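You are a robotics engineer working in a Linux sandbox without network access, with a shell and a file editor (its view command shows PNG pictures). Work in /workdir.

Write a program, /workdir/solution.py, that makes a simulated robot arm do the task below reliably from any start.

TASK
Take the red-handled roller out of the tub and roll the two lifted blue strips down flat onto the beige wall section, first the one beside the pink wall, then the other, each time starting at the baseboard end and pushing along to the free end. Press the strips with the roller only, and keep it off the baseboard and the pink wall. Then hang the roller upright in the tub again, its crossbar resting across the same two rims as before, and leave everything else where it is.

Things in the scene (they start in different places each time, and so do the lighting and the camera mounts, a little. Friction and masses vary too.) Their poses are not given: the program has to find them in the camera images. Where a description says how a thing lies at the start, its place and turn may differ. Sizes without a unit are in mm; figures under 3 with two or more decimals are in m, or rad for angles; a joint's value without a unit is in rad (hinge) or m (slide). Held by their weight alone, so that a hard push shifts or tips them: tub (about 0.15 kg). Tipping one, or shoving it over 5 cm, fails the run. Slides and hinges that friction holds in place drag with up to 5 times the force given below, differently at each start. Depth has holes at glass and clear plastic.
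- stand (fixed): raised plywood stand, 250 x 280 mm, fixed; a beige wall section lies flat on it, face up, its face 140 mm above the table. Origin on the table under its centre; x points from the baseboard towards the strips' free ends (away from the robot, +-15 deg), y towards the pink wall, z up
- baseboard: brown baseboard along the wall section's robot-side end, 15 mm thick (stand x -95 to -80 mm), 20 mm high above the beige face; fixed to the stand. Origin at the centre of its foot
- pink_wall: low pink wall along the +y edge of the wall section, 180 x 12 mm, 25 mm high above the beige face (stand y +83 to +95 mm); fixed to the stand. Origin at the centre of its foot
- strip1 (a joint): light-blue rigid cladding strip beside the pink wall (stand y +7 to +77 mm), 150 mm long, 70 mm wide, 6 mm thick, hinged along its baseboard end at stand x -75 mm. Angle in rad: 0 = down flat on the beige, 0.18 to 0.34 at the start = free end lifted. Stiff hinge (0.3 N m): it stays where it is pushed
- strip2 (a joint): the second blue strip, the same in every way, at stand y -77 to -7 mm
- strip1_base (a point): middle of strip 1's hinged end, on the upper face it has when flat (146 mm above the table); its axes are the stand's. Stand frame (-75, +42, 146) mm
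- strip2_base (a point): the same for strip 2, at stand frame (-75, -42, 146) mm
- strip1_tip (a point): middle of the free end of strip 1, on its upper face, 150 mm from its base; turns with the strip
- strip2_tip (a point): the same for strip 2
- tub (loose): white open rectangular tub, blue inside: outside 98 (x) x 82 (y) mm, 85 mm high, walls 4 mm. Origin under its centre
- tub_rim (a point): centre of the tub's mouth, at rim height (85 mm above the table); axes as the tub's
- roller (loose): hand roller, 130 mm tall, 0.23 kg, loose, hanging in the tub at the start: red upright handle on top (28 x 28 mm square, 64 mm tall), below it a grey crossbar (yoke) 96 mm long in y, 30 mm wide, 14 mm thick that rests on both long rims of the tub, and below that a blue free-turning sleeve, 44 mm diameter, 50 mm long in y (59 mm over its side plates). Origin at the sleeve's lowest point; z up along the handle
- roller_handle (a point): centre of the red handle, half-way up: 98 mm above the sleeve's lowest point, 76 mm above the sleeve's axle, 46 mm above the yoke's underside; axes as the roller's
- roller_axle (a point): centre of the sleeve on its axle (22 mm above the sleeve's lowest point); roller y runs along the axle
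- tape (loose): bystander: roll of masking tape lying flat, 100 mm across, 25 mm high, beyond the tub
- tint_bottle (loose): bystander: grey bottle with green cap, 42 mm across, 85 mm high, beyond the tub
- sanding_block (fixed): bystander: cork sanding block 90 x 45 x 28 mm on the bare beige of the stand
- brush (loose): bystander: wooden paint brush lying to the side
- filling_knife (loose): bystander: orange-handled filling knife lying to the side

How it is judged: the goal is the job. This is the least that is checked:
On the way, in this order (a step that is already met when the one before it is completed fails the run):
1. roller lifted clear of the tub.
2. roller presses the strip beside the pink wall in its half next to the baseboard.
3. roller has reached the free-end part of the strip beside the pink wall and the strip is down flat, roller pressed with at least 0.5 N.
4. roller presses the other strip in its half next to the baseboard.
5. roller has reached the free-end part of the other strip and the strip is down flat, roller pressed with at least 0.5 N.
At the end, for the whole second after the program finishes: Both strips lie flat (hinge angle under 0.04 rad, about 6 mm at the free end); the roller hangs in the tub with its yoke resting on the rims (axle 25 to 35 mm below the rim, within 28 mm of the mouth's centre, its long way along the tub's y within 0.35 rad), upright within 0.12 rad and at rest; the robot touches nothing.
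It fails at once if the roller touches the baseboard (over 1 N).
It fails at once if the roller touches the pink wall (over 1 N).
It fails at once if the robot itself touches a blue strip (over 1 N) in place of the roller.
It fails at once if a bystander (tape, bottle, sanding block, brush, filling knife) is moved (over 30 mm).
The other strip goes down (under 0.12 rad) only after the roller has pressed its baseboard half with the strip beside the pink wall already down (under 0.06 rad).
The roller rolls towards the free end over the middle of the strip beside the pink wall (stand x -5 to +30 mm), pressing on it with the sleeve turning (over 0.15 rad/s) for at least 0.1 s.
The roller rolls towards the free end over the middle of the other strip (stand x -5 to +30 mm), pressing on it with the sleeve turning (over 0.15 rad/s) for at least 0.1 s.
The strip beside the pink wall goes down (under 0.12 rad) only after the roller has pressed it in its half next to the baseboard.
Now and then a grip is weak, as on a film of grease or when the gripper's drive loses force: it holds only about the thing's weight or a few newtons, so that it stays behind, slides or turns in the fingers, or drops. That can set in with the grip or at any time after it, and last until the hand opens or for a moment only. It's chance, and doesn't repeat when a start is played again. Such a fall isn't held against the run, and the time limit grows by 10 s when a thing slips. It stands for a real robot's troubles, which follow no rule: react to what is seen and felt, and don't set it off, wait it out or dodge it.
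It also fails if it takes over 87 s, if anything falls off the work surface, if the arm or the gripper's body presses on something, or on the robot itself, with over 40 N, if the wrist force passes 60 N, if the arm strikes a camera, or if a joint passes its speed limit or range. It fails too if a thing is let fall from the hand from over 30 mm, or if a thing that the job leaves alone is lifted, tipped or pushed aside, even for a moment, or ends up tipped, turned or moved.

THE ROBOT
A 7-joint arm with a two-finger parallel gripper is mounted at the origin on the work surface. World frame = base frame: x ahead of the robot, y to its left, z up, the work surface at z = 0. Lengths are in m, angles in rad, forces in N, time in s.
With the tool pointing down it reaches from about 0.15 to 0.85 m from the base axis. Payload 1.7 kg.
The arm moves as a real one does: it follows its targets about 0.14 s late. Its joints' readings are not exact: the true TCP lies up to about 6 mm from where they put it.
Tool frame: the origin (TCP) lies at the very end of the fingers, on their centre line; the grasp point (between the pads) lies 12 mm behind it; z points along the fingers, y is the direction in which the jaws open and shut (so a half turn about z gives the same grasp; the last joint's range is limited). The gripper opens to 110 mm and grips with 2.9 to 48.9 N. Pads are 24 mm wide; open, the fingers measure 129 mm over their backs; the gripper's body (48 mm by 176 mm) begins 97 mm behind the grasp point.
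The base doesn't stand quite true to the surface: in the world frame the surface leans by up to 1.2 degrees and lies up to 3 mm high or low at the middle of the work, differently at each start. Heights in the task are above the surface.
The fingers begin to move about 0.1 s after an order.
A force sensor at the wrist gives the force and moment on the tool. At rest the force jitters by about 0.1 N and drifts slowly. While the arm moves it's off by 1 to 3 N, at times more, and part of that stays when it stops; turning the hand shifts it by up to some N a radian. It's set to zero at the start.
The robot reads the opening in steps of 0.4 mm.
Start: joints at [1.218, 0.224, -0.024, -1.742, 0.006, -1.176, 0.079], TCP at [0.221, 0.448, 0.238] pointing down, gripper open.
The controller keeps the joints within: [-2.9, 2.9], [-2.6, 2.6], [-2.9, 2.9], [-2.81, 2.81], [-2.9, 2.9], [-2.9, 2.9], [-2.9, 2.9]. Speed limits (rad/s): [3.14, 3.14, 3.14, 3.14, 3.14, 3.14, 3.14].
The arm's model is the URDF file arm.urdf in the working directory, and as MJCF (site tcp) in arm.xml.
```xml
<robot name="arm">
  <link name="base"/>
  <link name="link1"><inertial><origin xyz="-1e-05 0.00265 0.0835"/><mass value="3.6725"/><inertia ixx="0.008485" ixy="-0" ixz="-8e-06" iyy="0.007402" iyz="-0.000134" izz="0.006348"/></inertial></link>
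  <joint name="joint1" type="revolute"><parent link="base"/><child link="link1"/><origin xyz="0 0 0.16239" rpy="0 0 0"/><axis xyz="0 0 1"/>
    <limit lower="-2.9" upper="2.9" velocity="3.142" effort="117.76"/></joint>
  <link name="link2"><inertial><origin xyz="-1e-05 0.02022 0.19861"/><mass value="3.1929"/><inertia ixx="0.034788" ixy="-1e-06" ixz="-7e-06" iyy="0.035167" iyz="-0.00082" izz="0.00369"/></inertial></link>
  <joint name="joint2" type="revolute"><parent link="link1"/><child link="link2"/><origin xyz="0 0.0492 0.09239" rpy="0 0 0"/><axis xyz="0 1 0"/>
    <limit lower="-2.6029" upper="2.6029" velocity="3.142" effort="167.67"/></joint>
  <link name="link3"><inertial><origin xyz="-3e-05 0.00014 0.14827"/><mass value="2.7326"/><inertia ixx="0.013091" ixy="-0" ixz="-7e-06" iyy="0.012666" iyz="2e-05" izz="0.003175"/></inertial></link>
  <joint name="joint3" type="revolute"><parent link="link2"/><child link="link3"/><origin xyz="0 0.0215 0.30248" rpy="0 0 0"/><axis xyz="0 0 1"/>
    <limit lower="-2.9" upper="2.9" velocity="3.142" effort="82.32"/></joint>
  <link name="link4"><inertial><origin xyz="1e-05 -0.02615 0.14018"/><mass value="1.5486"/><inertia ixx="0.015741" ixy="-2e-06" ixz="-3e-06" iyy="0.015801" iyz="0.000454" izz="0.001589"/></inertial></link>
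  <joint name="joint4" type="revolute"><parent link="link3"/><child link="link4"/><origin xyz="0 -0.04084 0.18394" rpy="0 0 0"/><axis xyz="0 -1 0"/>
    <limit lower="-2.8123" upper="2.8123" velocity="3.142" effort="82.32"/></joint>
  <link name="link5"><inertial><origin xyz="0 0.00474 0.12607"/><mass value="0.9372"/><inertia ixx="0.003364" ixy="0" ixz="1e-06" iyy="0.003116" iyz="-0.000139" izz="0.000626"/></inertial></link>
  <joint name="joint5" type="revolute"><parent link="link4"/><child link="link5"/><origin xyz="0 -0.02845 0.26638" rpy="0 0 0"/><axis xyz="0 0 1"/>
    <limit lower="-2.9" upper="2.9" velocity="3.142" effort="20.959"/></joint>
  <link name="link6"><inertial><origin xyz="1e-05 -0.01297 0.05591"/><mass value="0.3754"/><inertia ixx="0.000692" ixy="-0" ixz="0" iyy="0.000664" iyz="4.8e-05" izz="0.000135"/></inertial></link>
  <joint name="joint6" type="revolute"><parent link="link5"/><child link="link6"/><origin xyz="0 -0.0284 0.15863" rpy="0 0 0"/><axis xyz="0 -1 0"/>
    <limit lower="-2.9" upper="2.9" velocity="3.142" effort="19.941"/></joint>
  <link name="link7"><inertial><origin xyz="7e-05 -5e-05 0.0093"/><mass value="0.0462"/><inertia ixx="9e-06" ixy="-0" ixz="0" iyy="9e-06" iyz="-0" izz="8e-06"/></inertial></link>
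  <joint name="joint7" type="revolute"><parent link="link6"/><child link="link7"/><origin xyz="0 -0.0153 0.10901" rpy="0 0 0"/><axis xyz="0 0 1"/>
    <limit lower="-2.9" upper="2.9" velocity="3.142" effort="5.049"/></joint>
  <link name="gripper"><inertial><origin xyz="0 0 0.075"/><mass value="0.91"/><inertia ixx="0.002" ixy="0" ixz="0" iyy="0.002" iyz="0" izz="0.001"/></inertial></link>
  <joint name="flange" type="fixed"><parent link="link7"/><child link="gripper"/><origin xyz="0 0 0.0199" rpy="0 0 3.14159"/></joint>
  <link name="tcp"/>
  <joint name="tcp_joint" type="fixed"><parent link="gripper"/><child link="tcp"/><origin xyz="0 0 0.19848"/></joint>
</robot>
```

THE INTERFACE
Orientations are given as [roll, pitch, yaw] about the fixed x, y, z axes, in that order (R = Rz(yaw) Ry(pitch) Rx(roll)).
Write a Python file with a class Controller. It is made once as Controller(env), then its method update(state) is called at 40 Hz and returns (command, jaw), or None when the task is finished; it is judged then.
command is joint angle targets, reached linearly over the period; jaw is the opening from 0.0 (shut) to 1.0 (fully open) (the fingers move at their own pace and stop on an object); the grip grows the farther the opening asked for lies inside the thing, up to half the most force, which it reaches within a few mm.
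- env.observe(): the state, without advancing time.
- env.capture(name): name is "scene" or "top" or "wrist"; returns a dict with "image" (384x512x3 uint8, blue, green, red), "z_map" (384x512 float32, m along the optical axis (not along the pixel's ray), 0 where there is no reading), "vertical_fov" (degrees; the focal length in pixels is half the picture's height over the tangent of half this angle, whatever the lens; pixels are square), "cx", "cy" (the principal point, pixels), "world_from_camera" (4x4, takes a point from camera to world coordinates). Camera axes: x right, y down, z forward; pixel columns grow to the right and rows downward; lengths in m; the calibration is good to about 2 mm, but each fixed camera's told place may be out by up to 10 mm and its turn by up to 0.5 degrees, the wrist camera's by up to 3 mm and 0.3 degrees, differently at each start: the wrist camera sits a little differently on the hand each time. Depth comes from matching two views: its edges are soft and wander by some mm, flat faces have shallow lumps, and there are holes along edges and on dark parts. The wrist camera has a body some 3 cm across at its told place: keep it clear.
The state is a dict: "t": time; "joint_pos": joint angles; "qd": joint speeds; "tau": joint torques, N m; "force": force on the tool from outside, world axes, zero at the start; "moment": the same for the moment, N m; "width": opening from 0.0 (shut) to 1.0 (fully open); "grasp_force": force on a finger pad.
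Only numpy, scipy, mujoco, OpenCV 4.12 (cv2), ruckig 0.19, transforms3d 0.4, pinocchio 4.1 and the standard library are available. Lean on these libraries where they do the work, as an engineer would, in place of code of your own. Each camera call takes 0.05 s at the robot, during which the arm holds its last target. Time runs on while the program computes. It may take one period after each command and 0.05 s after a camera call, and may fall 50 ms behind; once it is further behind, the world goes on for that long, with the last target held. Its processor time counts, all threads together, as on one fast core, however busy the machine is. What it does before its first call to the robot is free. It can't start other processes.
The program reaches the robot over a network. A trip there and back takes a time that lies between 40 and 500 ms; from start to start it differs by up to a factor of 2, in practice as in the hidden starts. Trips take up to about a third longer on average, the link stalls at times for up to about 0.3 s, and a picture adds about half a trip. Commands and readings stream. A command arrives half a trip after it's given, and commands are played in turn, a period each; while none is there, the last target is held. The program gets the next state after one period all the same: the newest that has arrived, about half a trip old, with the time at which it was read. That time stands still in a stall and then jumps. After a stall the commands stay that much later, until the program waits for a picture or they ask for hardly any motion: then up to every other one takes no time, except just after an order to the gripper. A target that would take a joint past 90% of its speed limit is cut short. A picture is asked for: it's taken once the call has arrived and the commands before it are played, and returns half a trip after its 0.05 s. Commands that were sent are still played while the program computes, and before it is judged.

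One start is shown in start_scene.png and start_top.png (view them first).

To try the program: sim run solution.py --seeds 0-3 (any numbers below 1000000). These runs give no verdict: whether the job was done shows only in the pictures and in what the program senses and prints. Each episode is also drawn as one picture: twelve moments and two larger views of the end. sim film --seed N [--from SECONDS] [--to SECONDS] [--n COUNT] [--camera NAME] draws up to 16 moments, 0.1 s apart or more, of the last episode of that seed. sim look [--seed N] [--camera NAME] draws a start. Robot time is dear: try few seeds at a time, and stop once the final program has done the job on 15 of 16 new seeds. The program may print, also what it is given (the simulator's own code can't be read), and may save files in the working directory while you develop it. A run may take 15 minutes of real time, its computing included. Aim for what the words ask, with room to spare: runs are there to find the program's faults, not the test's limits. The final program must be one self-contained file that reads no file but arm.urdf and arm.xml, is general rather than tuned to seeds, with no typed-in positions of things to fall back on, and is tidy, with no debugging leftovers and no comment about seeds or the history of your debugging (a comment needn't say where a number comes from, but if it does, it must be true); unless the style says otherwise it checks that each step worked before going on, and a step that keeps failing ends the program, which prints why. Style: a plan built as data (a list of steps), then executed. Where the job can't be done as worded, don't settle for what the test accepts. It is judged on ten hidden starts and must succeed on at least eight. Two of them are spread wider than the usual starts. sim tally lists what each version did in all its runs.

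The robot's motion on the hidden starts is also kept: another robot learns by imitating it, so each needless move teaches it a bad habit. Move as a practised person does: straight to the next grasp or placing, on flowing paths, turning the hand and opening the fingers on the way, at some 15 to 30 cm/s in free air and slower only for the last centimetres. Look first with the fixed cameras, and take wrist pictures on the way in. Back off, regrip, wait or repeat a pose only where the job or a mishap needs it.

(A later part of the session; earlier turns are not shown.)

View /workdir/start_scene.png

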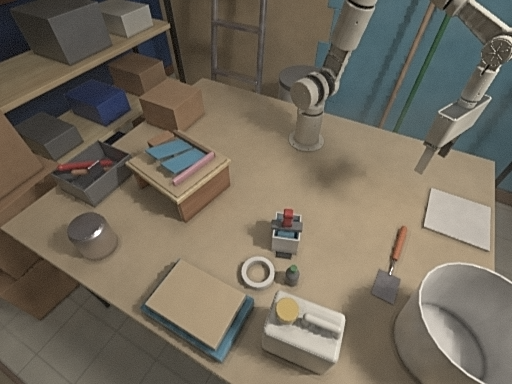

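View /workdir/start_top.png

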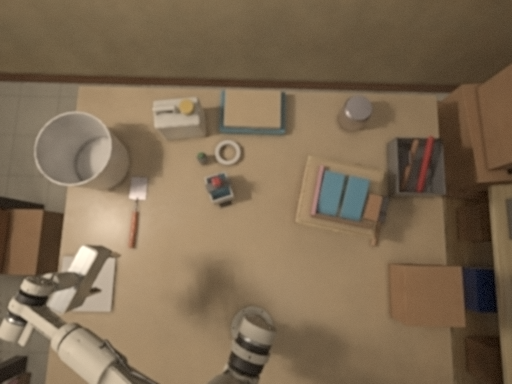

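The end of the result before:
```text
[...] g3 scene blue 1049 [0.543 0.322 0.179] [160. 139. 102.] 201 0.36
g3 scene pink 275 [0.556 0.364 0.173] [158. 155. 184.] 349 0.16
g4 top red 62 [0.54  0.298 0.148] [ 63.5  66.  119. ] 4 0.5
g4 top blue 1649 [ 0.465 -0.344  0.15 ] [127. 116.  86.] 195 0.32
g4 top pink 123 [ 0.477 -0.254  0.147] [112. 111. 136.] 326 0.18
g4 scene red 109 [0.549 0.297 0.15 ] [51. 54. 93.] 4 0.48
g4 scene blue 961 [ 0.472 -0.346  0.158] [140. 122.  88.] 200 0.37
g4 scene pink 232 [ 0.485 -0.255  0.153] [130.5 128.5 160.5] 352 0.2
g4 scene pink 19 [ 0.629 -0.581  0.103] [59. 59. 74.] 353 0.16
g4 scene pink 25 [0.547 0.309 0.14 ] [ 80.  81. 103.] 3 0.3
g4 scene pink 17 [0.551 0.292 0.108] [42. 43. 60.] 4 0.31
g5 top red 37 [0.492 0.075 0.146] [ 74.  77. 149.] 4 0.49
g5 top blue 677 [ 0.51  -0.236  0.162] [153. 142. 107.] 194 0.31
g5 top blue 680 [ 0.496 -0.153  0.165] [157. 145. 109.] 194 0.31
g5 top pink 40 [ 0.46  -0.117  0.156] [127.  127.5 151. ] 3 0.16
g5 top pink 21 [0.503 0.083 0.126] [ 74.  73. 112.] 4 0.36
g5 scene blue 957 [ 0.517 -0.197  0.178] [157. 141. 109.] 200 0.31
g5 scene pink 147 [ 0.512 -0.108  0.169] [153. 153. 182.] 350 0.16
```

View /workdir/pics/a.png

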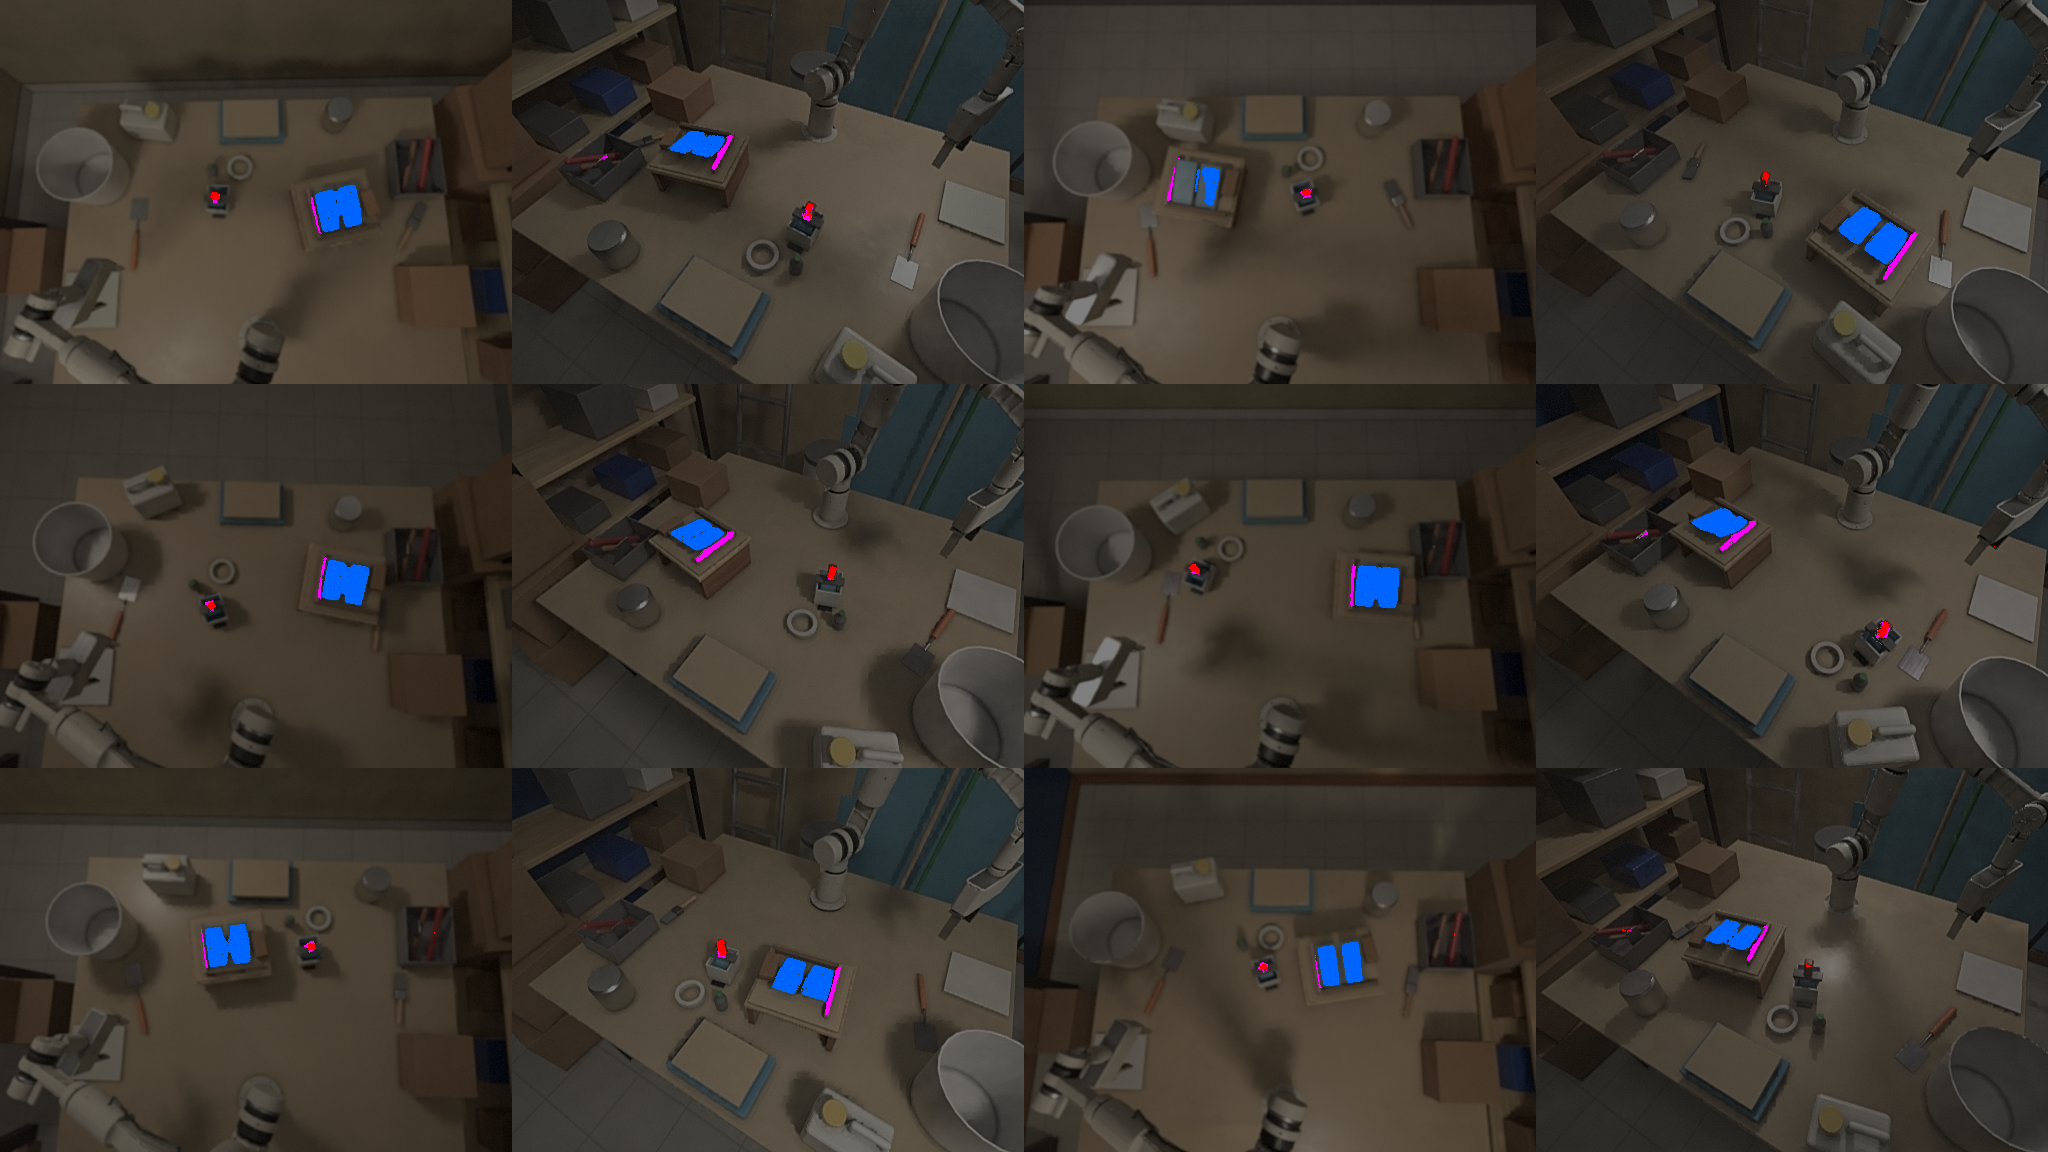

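```bash
cd /workdir; cat > dev/base.py <<'E'
import cv2, mujoco, numpy as np
from scipy.spatial.transform import Rotation
DT=0.025
def rz(a): return Rotation.from_rotvec([0,0,a]).as_matrix()
class Arm:
    def __init__(s):
        s.m=mujoco.MjModel.from_xml_path('arm.xml'); s.d=mujoco.MjData(s.m); s.J=np.zeros((6,7))
    def fk(s,q):
        s.d.qpos[:]=q; mujoco.mj_kinematics(s.m,s.d)
        return s.d.site_xpos[0].copy(), s.d.site_xmat[0].reshape(3,3).copy()
    def ik(s,p,R,q):
        q=q.copy()
        for _ in range(20):
            p0,R0=s.fk(q); e=np.r_[p-p0,Rotation.from_matrix(R@R0.T).as_rotvec()]
            if np.abs(e).max()<1e-5: break
            mujoco.mj_comPos(s.m,s.d); mujoco.mj_jacSite(s.m,s.d,s.J[:3],s.J[3:],0)
            J=s.J[:,[0,1,3,4,5,6]]
            q[[0,1,3,4,5,6]]+=np.linalg.solve(J.T@J+1e-6*np.eye(6),J.T@e)
        return q
def cloud(c):
    z=c['z_map'];h,w=z.shape;f=h/2/np.tan(np.radians(c['vertical_fov'])/2)
    u,v=np.meshgrid(np.arange(w),np.arange(h))
    P=np.stack([(u-c['cx'])/f*z,(v-c['cy'])/f*z,z],-1);T=c['world_from_camera']
    return P@T[:3,:3].T+T[:3,3]
def coarse(c):
    P=cloud(c);ok=c['z_map']>0
    h,s,v=cv2.split(cv2.cvtColor(c['image'],cv2.COLOR_BGR2HSV_FULL).astype(float));h*=360/256;s/=255
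    band=ok&(P[...,2]>.12)&(P[...,2]<.23)&(np.hypot(P[...,0],P[...,1])<.8)&(P[...,0]>0.2)
    red=((h<12)|(h>345))&(s>.42)&band;blue=(h>150)&(h<225)&(s>.08)&band
    r=cv2.minAreaRect(P[cv2.morphologyEx(blue.astype(np.uint8),cv2.MORPH_OPEN,np.ones((5,5)))>0][:,:2].astype(np.float32))
    return np.median(P[red],0),np.array(r[0]),np.radians((r[2]+45)%90-45)
E
cat > dev/e1b.py <<'E'
import pickle,time
class Controller:
    def __init__(s,env):
        s.env=env;s.arm=Arm();s.st=env.observe();s.q=s.st['joint_pos'].copy();s.jaw=1.;s.g=s.run();s.log=[];s.D={}
    def update(s,st):
        s.st=st
        try: next(s.g)
        except StopIteration:
            s.D['log']=s.log;pickle.dump(s.D,open(f'data/w_{int(time.time()*1000)%10**7}.pkl','wb'));return None
        s.log.append((st,s.q.copy()));return s.q,s.jaw
    def move(s,p,R,T):
        p0,R0=s.arm.fk(s.q);w=Rotation.from_matrix(R@R0.T).as_rotvec();n=int(T/DT)
        for i in range(1,n+1):
            u=i/n;u=u**3*(10-15*u+6*u*u);s.q=s.arm.ik(p0+(p-p0)*u,Rotation.from_rotvec(w*u).as_matrix()@R0,s.q);yield
    def shot(s,k):
        c=s.env.capture('wrist');c['st']=s.env.observe();c['q']=s.q.copy();s.D[k]=c
    def run(s):
        s.D['top']=c=s.env.capture('top');s.D['scene']=s.env.capture('scene');h,b,yaw=coarse(c);print(h,b,yaw)
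        p,R=s.arm.fk(s.q);print(p,R.round(3))
        D=np.array([[0,1,0],[1,0,0],[0,0,-1.]]).T
        if R[1,0]<0: D=D@rz(np.pi)
        s.jaw=.6
        yield from s.move(np.r_[h[:2],.23],D,2.2)
        s.shot('tub0')
        for i in range(4):yield
        s.shot('tub')
        yield from s.move(np.r_[b+(rz(yaw)@[-.045,.042,0])[:2],.29],rz(yaw)@D,2.)
        s.shot('stand');print(s.q)
E
cat dev/base.py dev/e1b.py > dev/e1.py; sim run dev/e1.py --seeds 0-2
cat > dev/v2.py <<'E'
import pickle,glob,numpy as np,cv2
from base import *
rows=[];A=Arm();np.set_printoptions(precision=4,suppress=True)
for f in sorted(glob.glob('data/w_*.pkl')):
    d=pickle.load(open(f,'rb'));row=[]
    for n in ('tub0','tub','stand'):
        c=d[n];P=cloud(c)
        p,R=A.fk(c['st']['joint_pos']);T=c['world_from_camera'];print(n,c['st']['t'],R.T@(T[:3,3]-p),Rotation.from_matrix(R.T@T[:3,:3]).as_euler('xyz'),p-A.fk(c['q'])[0],c['st']['force'])
        if n=='tub0':continue
        hz=cv2.applyColorMap(np.clip((P[...,2]-(0 if n=='tub' else .11))/(.18 if n=='tub' else .1)*255,0,255).astype(np.uint8),cv2.COLORMAP_TURBO);hz[c['z_map']==0]=0
        row+=[c['image'],hz]
    rows.append(np.hstack(row))
cv2.imwrite('pics/a.png',np.vstack(rows))
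E
python dev/v2.py
```

View /workdir/pics/a.png

```text
seed 0: ran (7.02 s)
  peaks (forces smoothed over 0.04 s; joint_speed as a share of its limit): {'wrist_N': 0.7, 'joint_speed': 0.53}
  printed:
    [ 0.51778726 -0.09674738  0.15677169] [0.54786062 0.27752301] -0.1876322156532057
    [0.22083508 0.44823303 0.23823242] [[ 0.442  0.897 -0.   ]
     [ 0.897 -0.442 -0.001]
     [-0.001 -0.    -1.   ]]
    [ 0.65511519  0.40406392 -0.02383816 -1.36889245  0.00956602 -1.36874799
     -0.75188872]
seed 1: ran (6.88 s)
  peaks (forces smoothed over 0.04 s; joint_speed as a share of its limit): {'wrist_N': 0.56, 'joint_speed': 0.35}
  printed:
    [0.50340729 0.15951007 0.15240021] [ 0.45150492 -0.27430731] 0.19971491093986796
    [0.22092176 0.44847837 0.2384337 ] [[ 0.442  0.897 -0.   ]
     [ 0.897 -0.442 -0.   ]
     [-0.    -0.    -1.   ]]
    [-0.43304984  0.12169471 -0.02384403 -1.73639243  0.00301792 -1.283541
     -2.2280774 ]
seed 2: ran (7.26 s)
  peaks (forces smoothed over 0.04 s; joint_speed as a share of its limit): {'wrist_N': 0.61, 'joint_speed': 0.33}
  printed:
    [0.41396588 0.14998012 0.1661403 ] [ 0.50579858 -0.31813711] -0.18267407549375067
    [0.22083726 0.44824109 0.23822922] [[ 0.442  0.897 -0.   ]
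     [ 0.897 -0.442 -0.001]
     [-0.001 -0.    -1.   ]]
    [-0.4229808   0.26947683 -0.02384481 -1.55515635  0.00655758 -1.31703765
     -1.83573473]
seed 0 drawn, picture: /workdir/pics/film_9_0.png
seed 1 drawn, picture: /workdir/pics/film_9_1.png
seed 2 drawn, picture: /workdir/pics/film_9_2.png
3 run
tub0 2.9 [ 0.083  -0.0234 -0.179 ] [-0.2807  0.0008  1.5728] [-0.0005  0.0003  0.0002] [ 0.2643  0.7162 -0.0451]
tub 3.2583 [ 0.0825 -0.0228 -0.1789] [-0.2806  0.0004  1.57  ] [-0.0001  0.0002  0.    ] [0.3873 0.7434 0.0121]
stand 5.5167 [ 0.0839 -0.0222 -0.1787] [-0.2808  0.0006  1.5727] [-0.0002  0.0009 -0.    ] [0.5118 0.7749 0.2407]
tub0 2.975 [ 0.0838 -0.0237 -0.1788] [-0.281   0.0005  1.5734] [-0.0007  0.0006  0.0002] [-0.8991  0.0252 -0.0444]
tub 3.3583 [ 0.0825 -0.0228 -0.179 ] [-0.2806  0.0004  1.5699] [-0.0001  0.0002  0.0001] [-0.9592  0.0375 -0.1478]
stand 5.65 [ 0.0807 -0.0227 -0.1786] [-0.2804  0.0004  1.5682] [-0.0001 -0.0009 -0.    ] [-0.7828  0.091   0.0004]
tub0 3.1 [ 0.0831 -0.0233 -0.179 ] [-0.2805  0.0004  1.5732] [-0.0005  0.0002  0.0001] [ 0.0289  0.1361 -0.2071]
tub 3.5333 [ 0.0825 -0.0228 -0.1789] [-0.2806  0.0003  1.57  ] [-0.0001  0.0001 -0.    ] [ 0.2598  0.0768 -0.0322]
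stand 5.8667 [ 0.0838 -0.0233 -0.1785] [-0.2809  0.0003  1.5705] [-0.0002  0.0008  0.    ] [-0.0451 -0.1696  0.1149]
```

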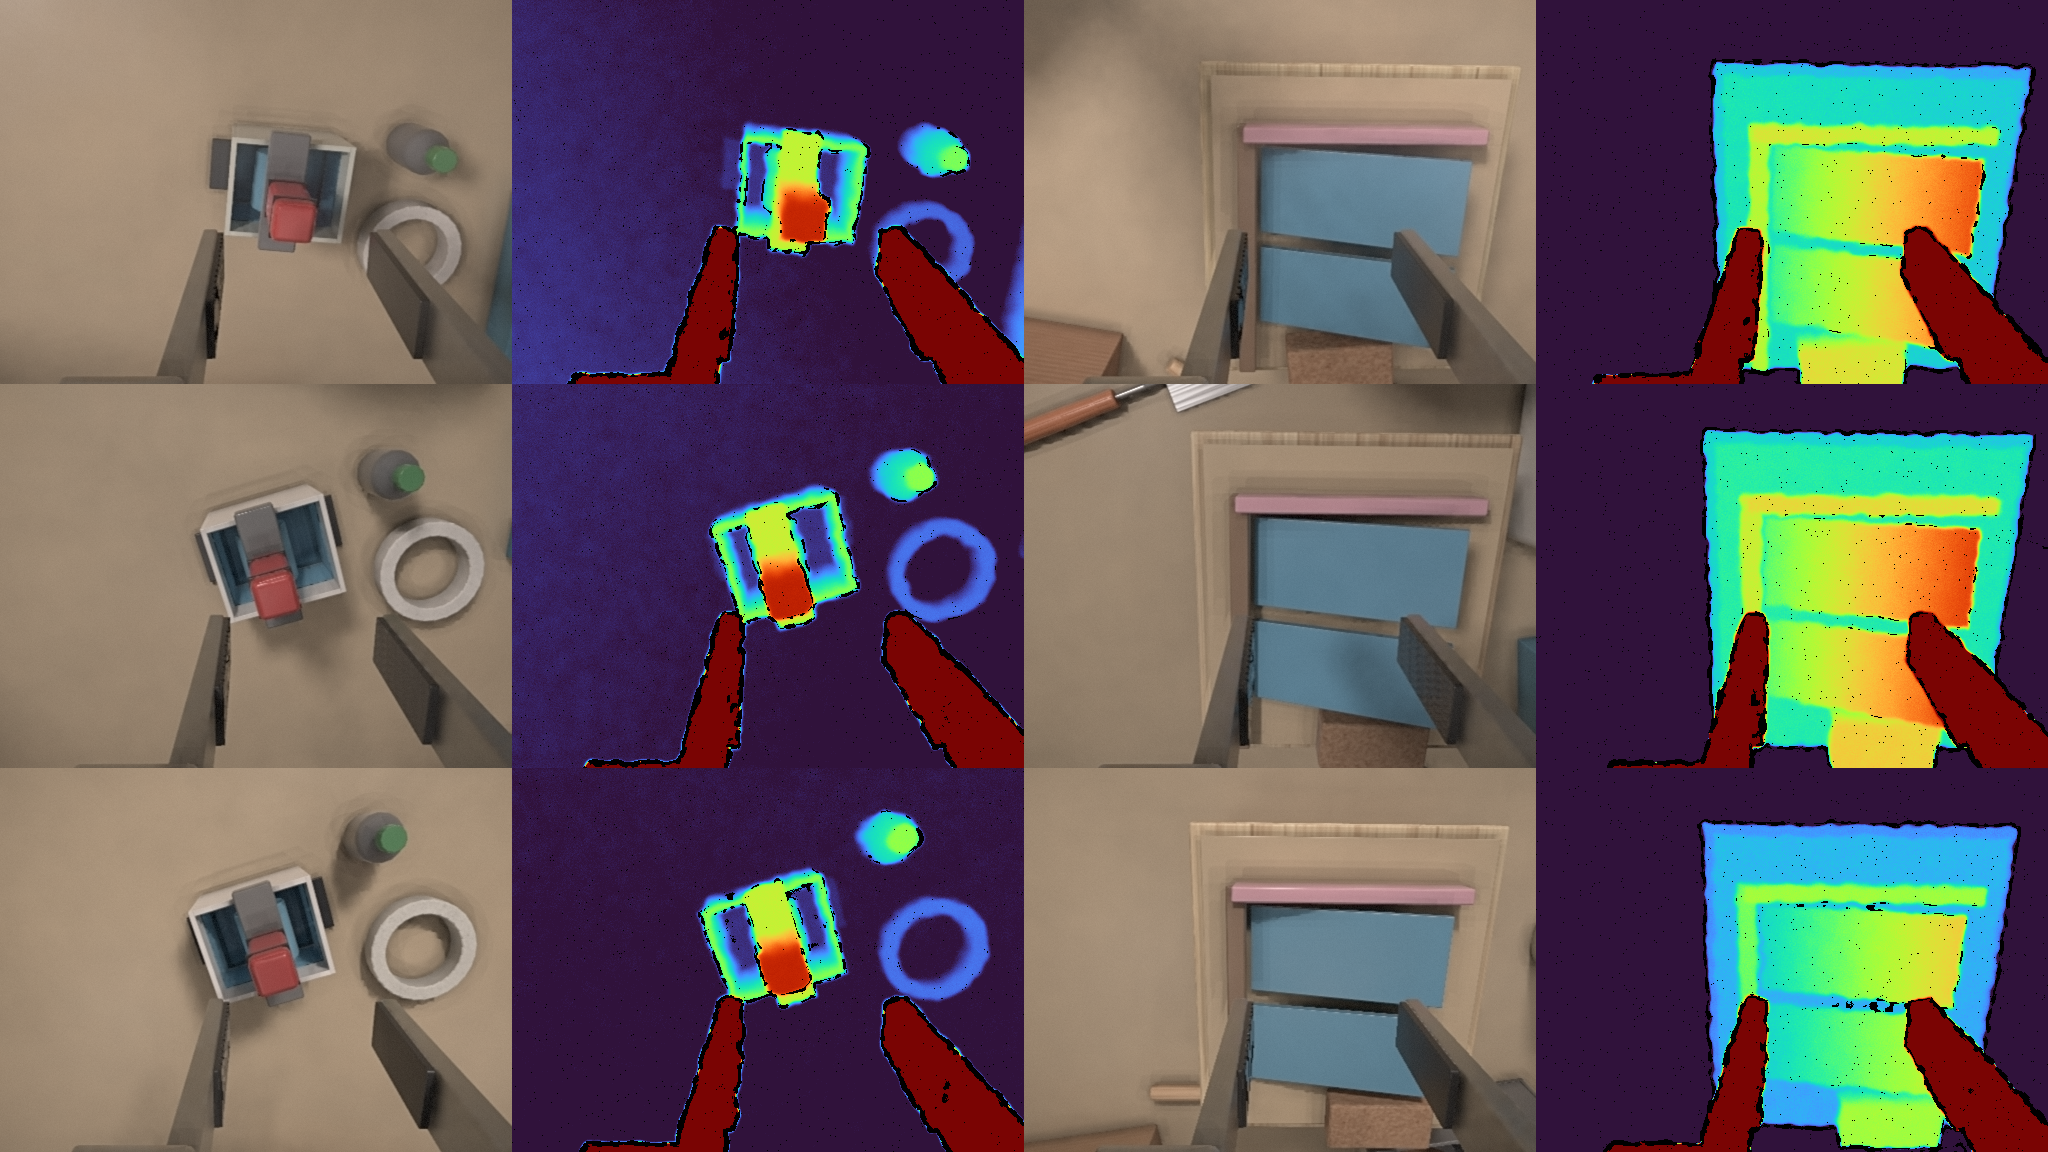

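```bash
cd /workdir; cat > dev/v3.py <<'E'
import pickle,glob,numpy as np,cv2
from base import *
rows=[]
for f in sorted(glob.glob('data/w_*.pkl'))[:2]:
    d=pickle.load(open(f,'rb'));row=[]
    c=d['tub'];row.append(cv2.resize(c['image'][90:260,190:370],None,fx=4,fy=4,interpolation=cv2.INTER_CUBIC))
    c=d['stand'];row.append(cv2.resize(c['image'][90:260,190:500],None,fx=4,fy=4,interpolation=cv2.INTER_CUBIC))
    rows.append(np.hstack(row))
    hsv=cv2.cvtColor(c['image'],cv2.COLOR_BGR2HSV_FULL)
    print(hsv[105:160:3,350].tolist()); print(c['image'][105:160:3,350].tolist())
cv2.imwrite('pics/a.png',np.vstack(rows))
E
python dev/v3.py
```

View /workdir/pics/a.png

View /workdir/pics/film_9_1.png

```text
[[21, 73, 182], [20, 73, 171], [20, 72, 169], [20, 73, 167], [19, 72, 164], [19, 73, 153], [15, 68, 157], [5, 62, 168], [253, 58, 190], [250, 61, 185], [249, 60, 184], [250, 60, 175], [249, 54, 170], [250, 52, 103], [0, 29, 61], [247, 21, 61], [151, 38, 88], [145, 65, 157], [144, 81, 158]]
[[130, 155, 182], [122, 145, 171], [121, 143, 169], [119, 141, 167], [118, 139, 164], [109, 129, 153], [115, 130, 157], [127, 132, 168], [150, 147, 190], [147, 141, 185], [148, 141, 184], [140, 134, 175], [140, 134, 170], [85, 82, 103], [54, 54, 61], [57, 56, 61], [88, 81, 75], [157, 141, 117], [158, 139, 108]]
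[[22, 73, 136], [20, 72, 131], [11, 72, 128], [255, 59, 161], [250, 61, 171], [249, 64, 167], [249, 62, 165], [248, 61, 160], [251, 54, 128], [7, 111, 30], [19, 80, 35], [28, 14, 54], [143, 53, 139], [143, 89, 140], [143, 90, 141], [143, 92, 139], [143, 92, 141], [143, 94, 139], [143, 92, 142]]
[[97, 117, 136], [94, 111, 131], [92, 101, 128], [125, 124, 161], [136, 130, 171], [132, 125, 167], [132, 125, 165], [129, 122, 160], [104, 101, 128], [17, 19, 30], [24, 29, 35], [51, 53, 54], [139, 129, 110], [140, 123, 91], [141, 123, 91], [139, 121, 89], [141, 123, 90], [139, 121, 88], [142, 124, 91]]
```

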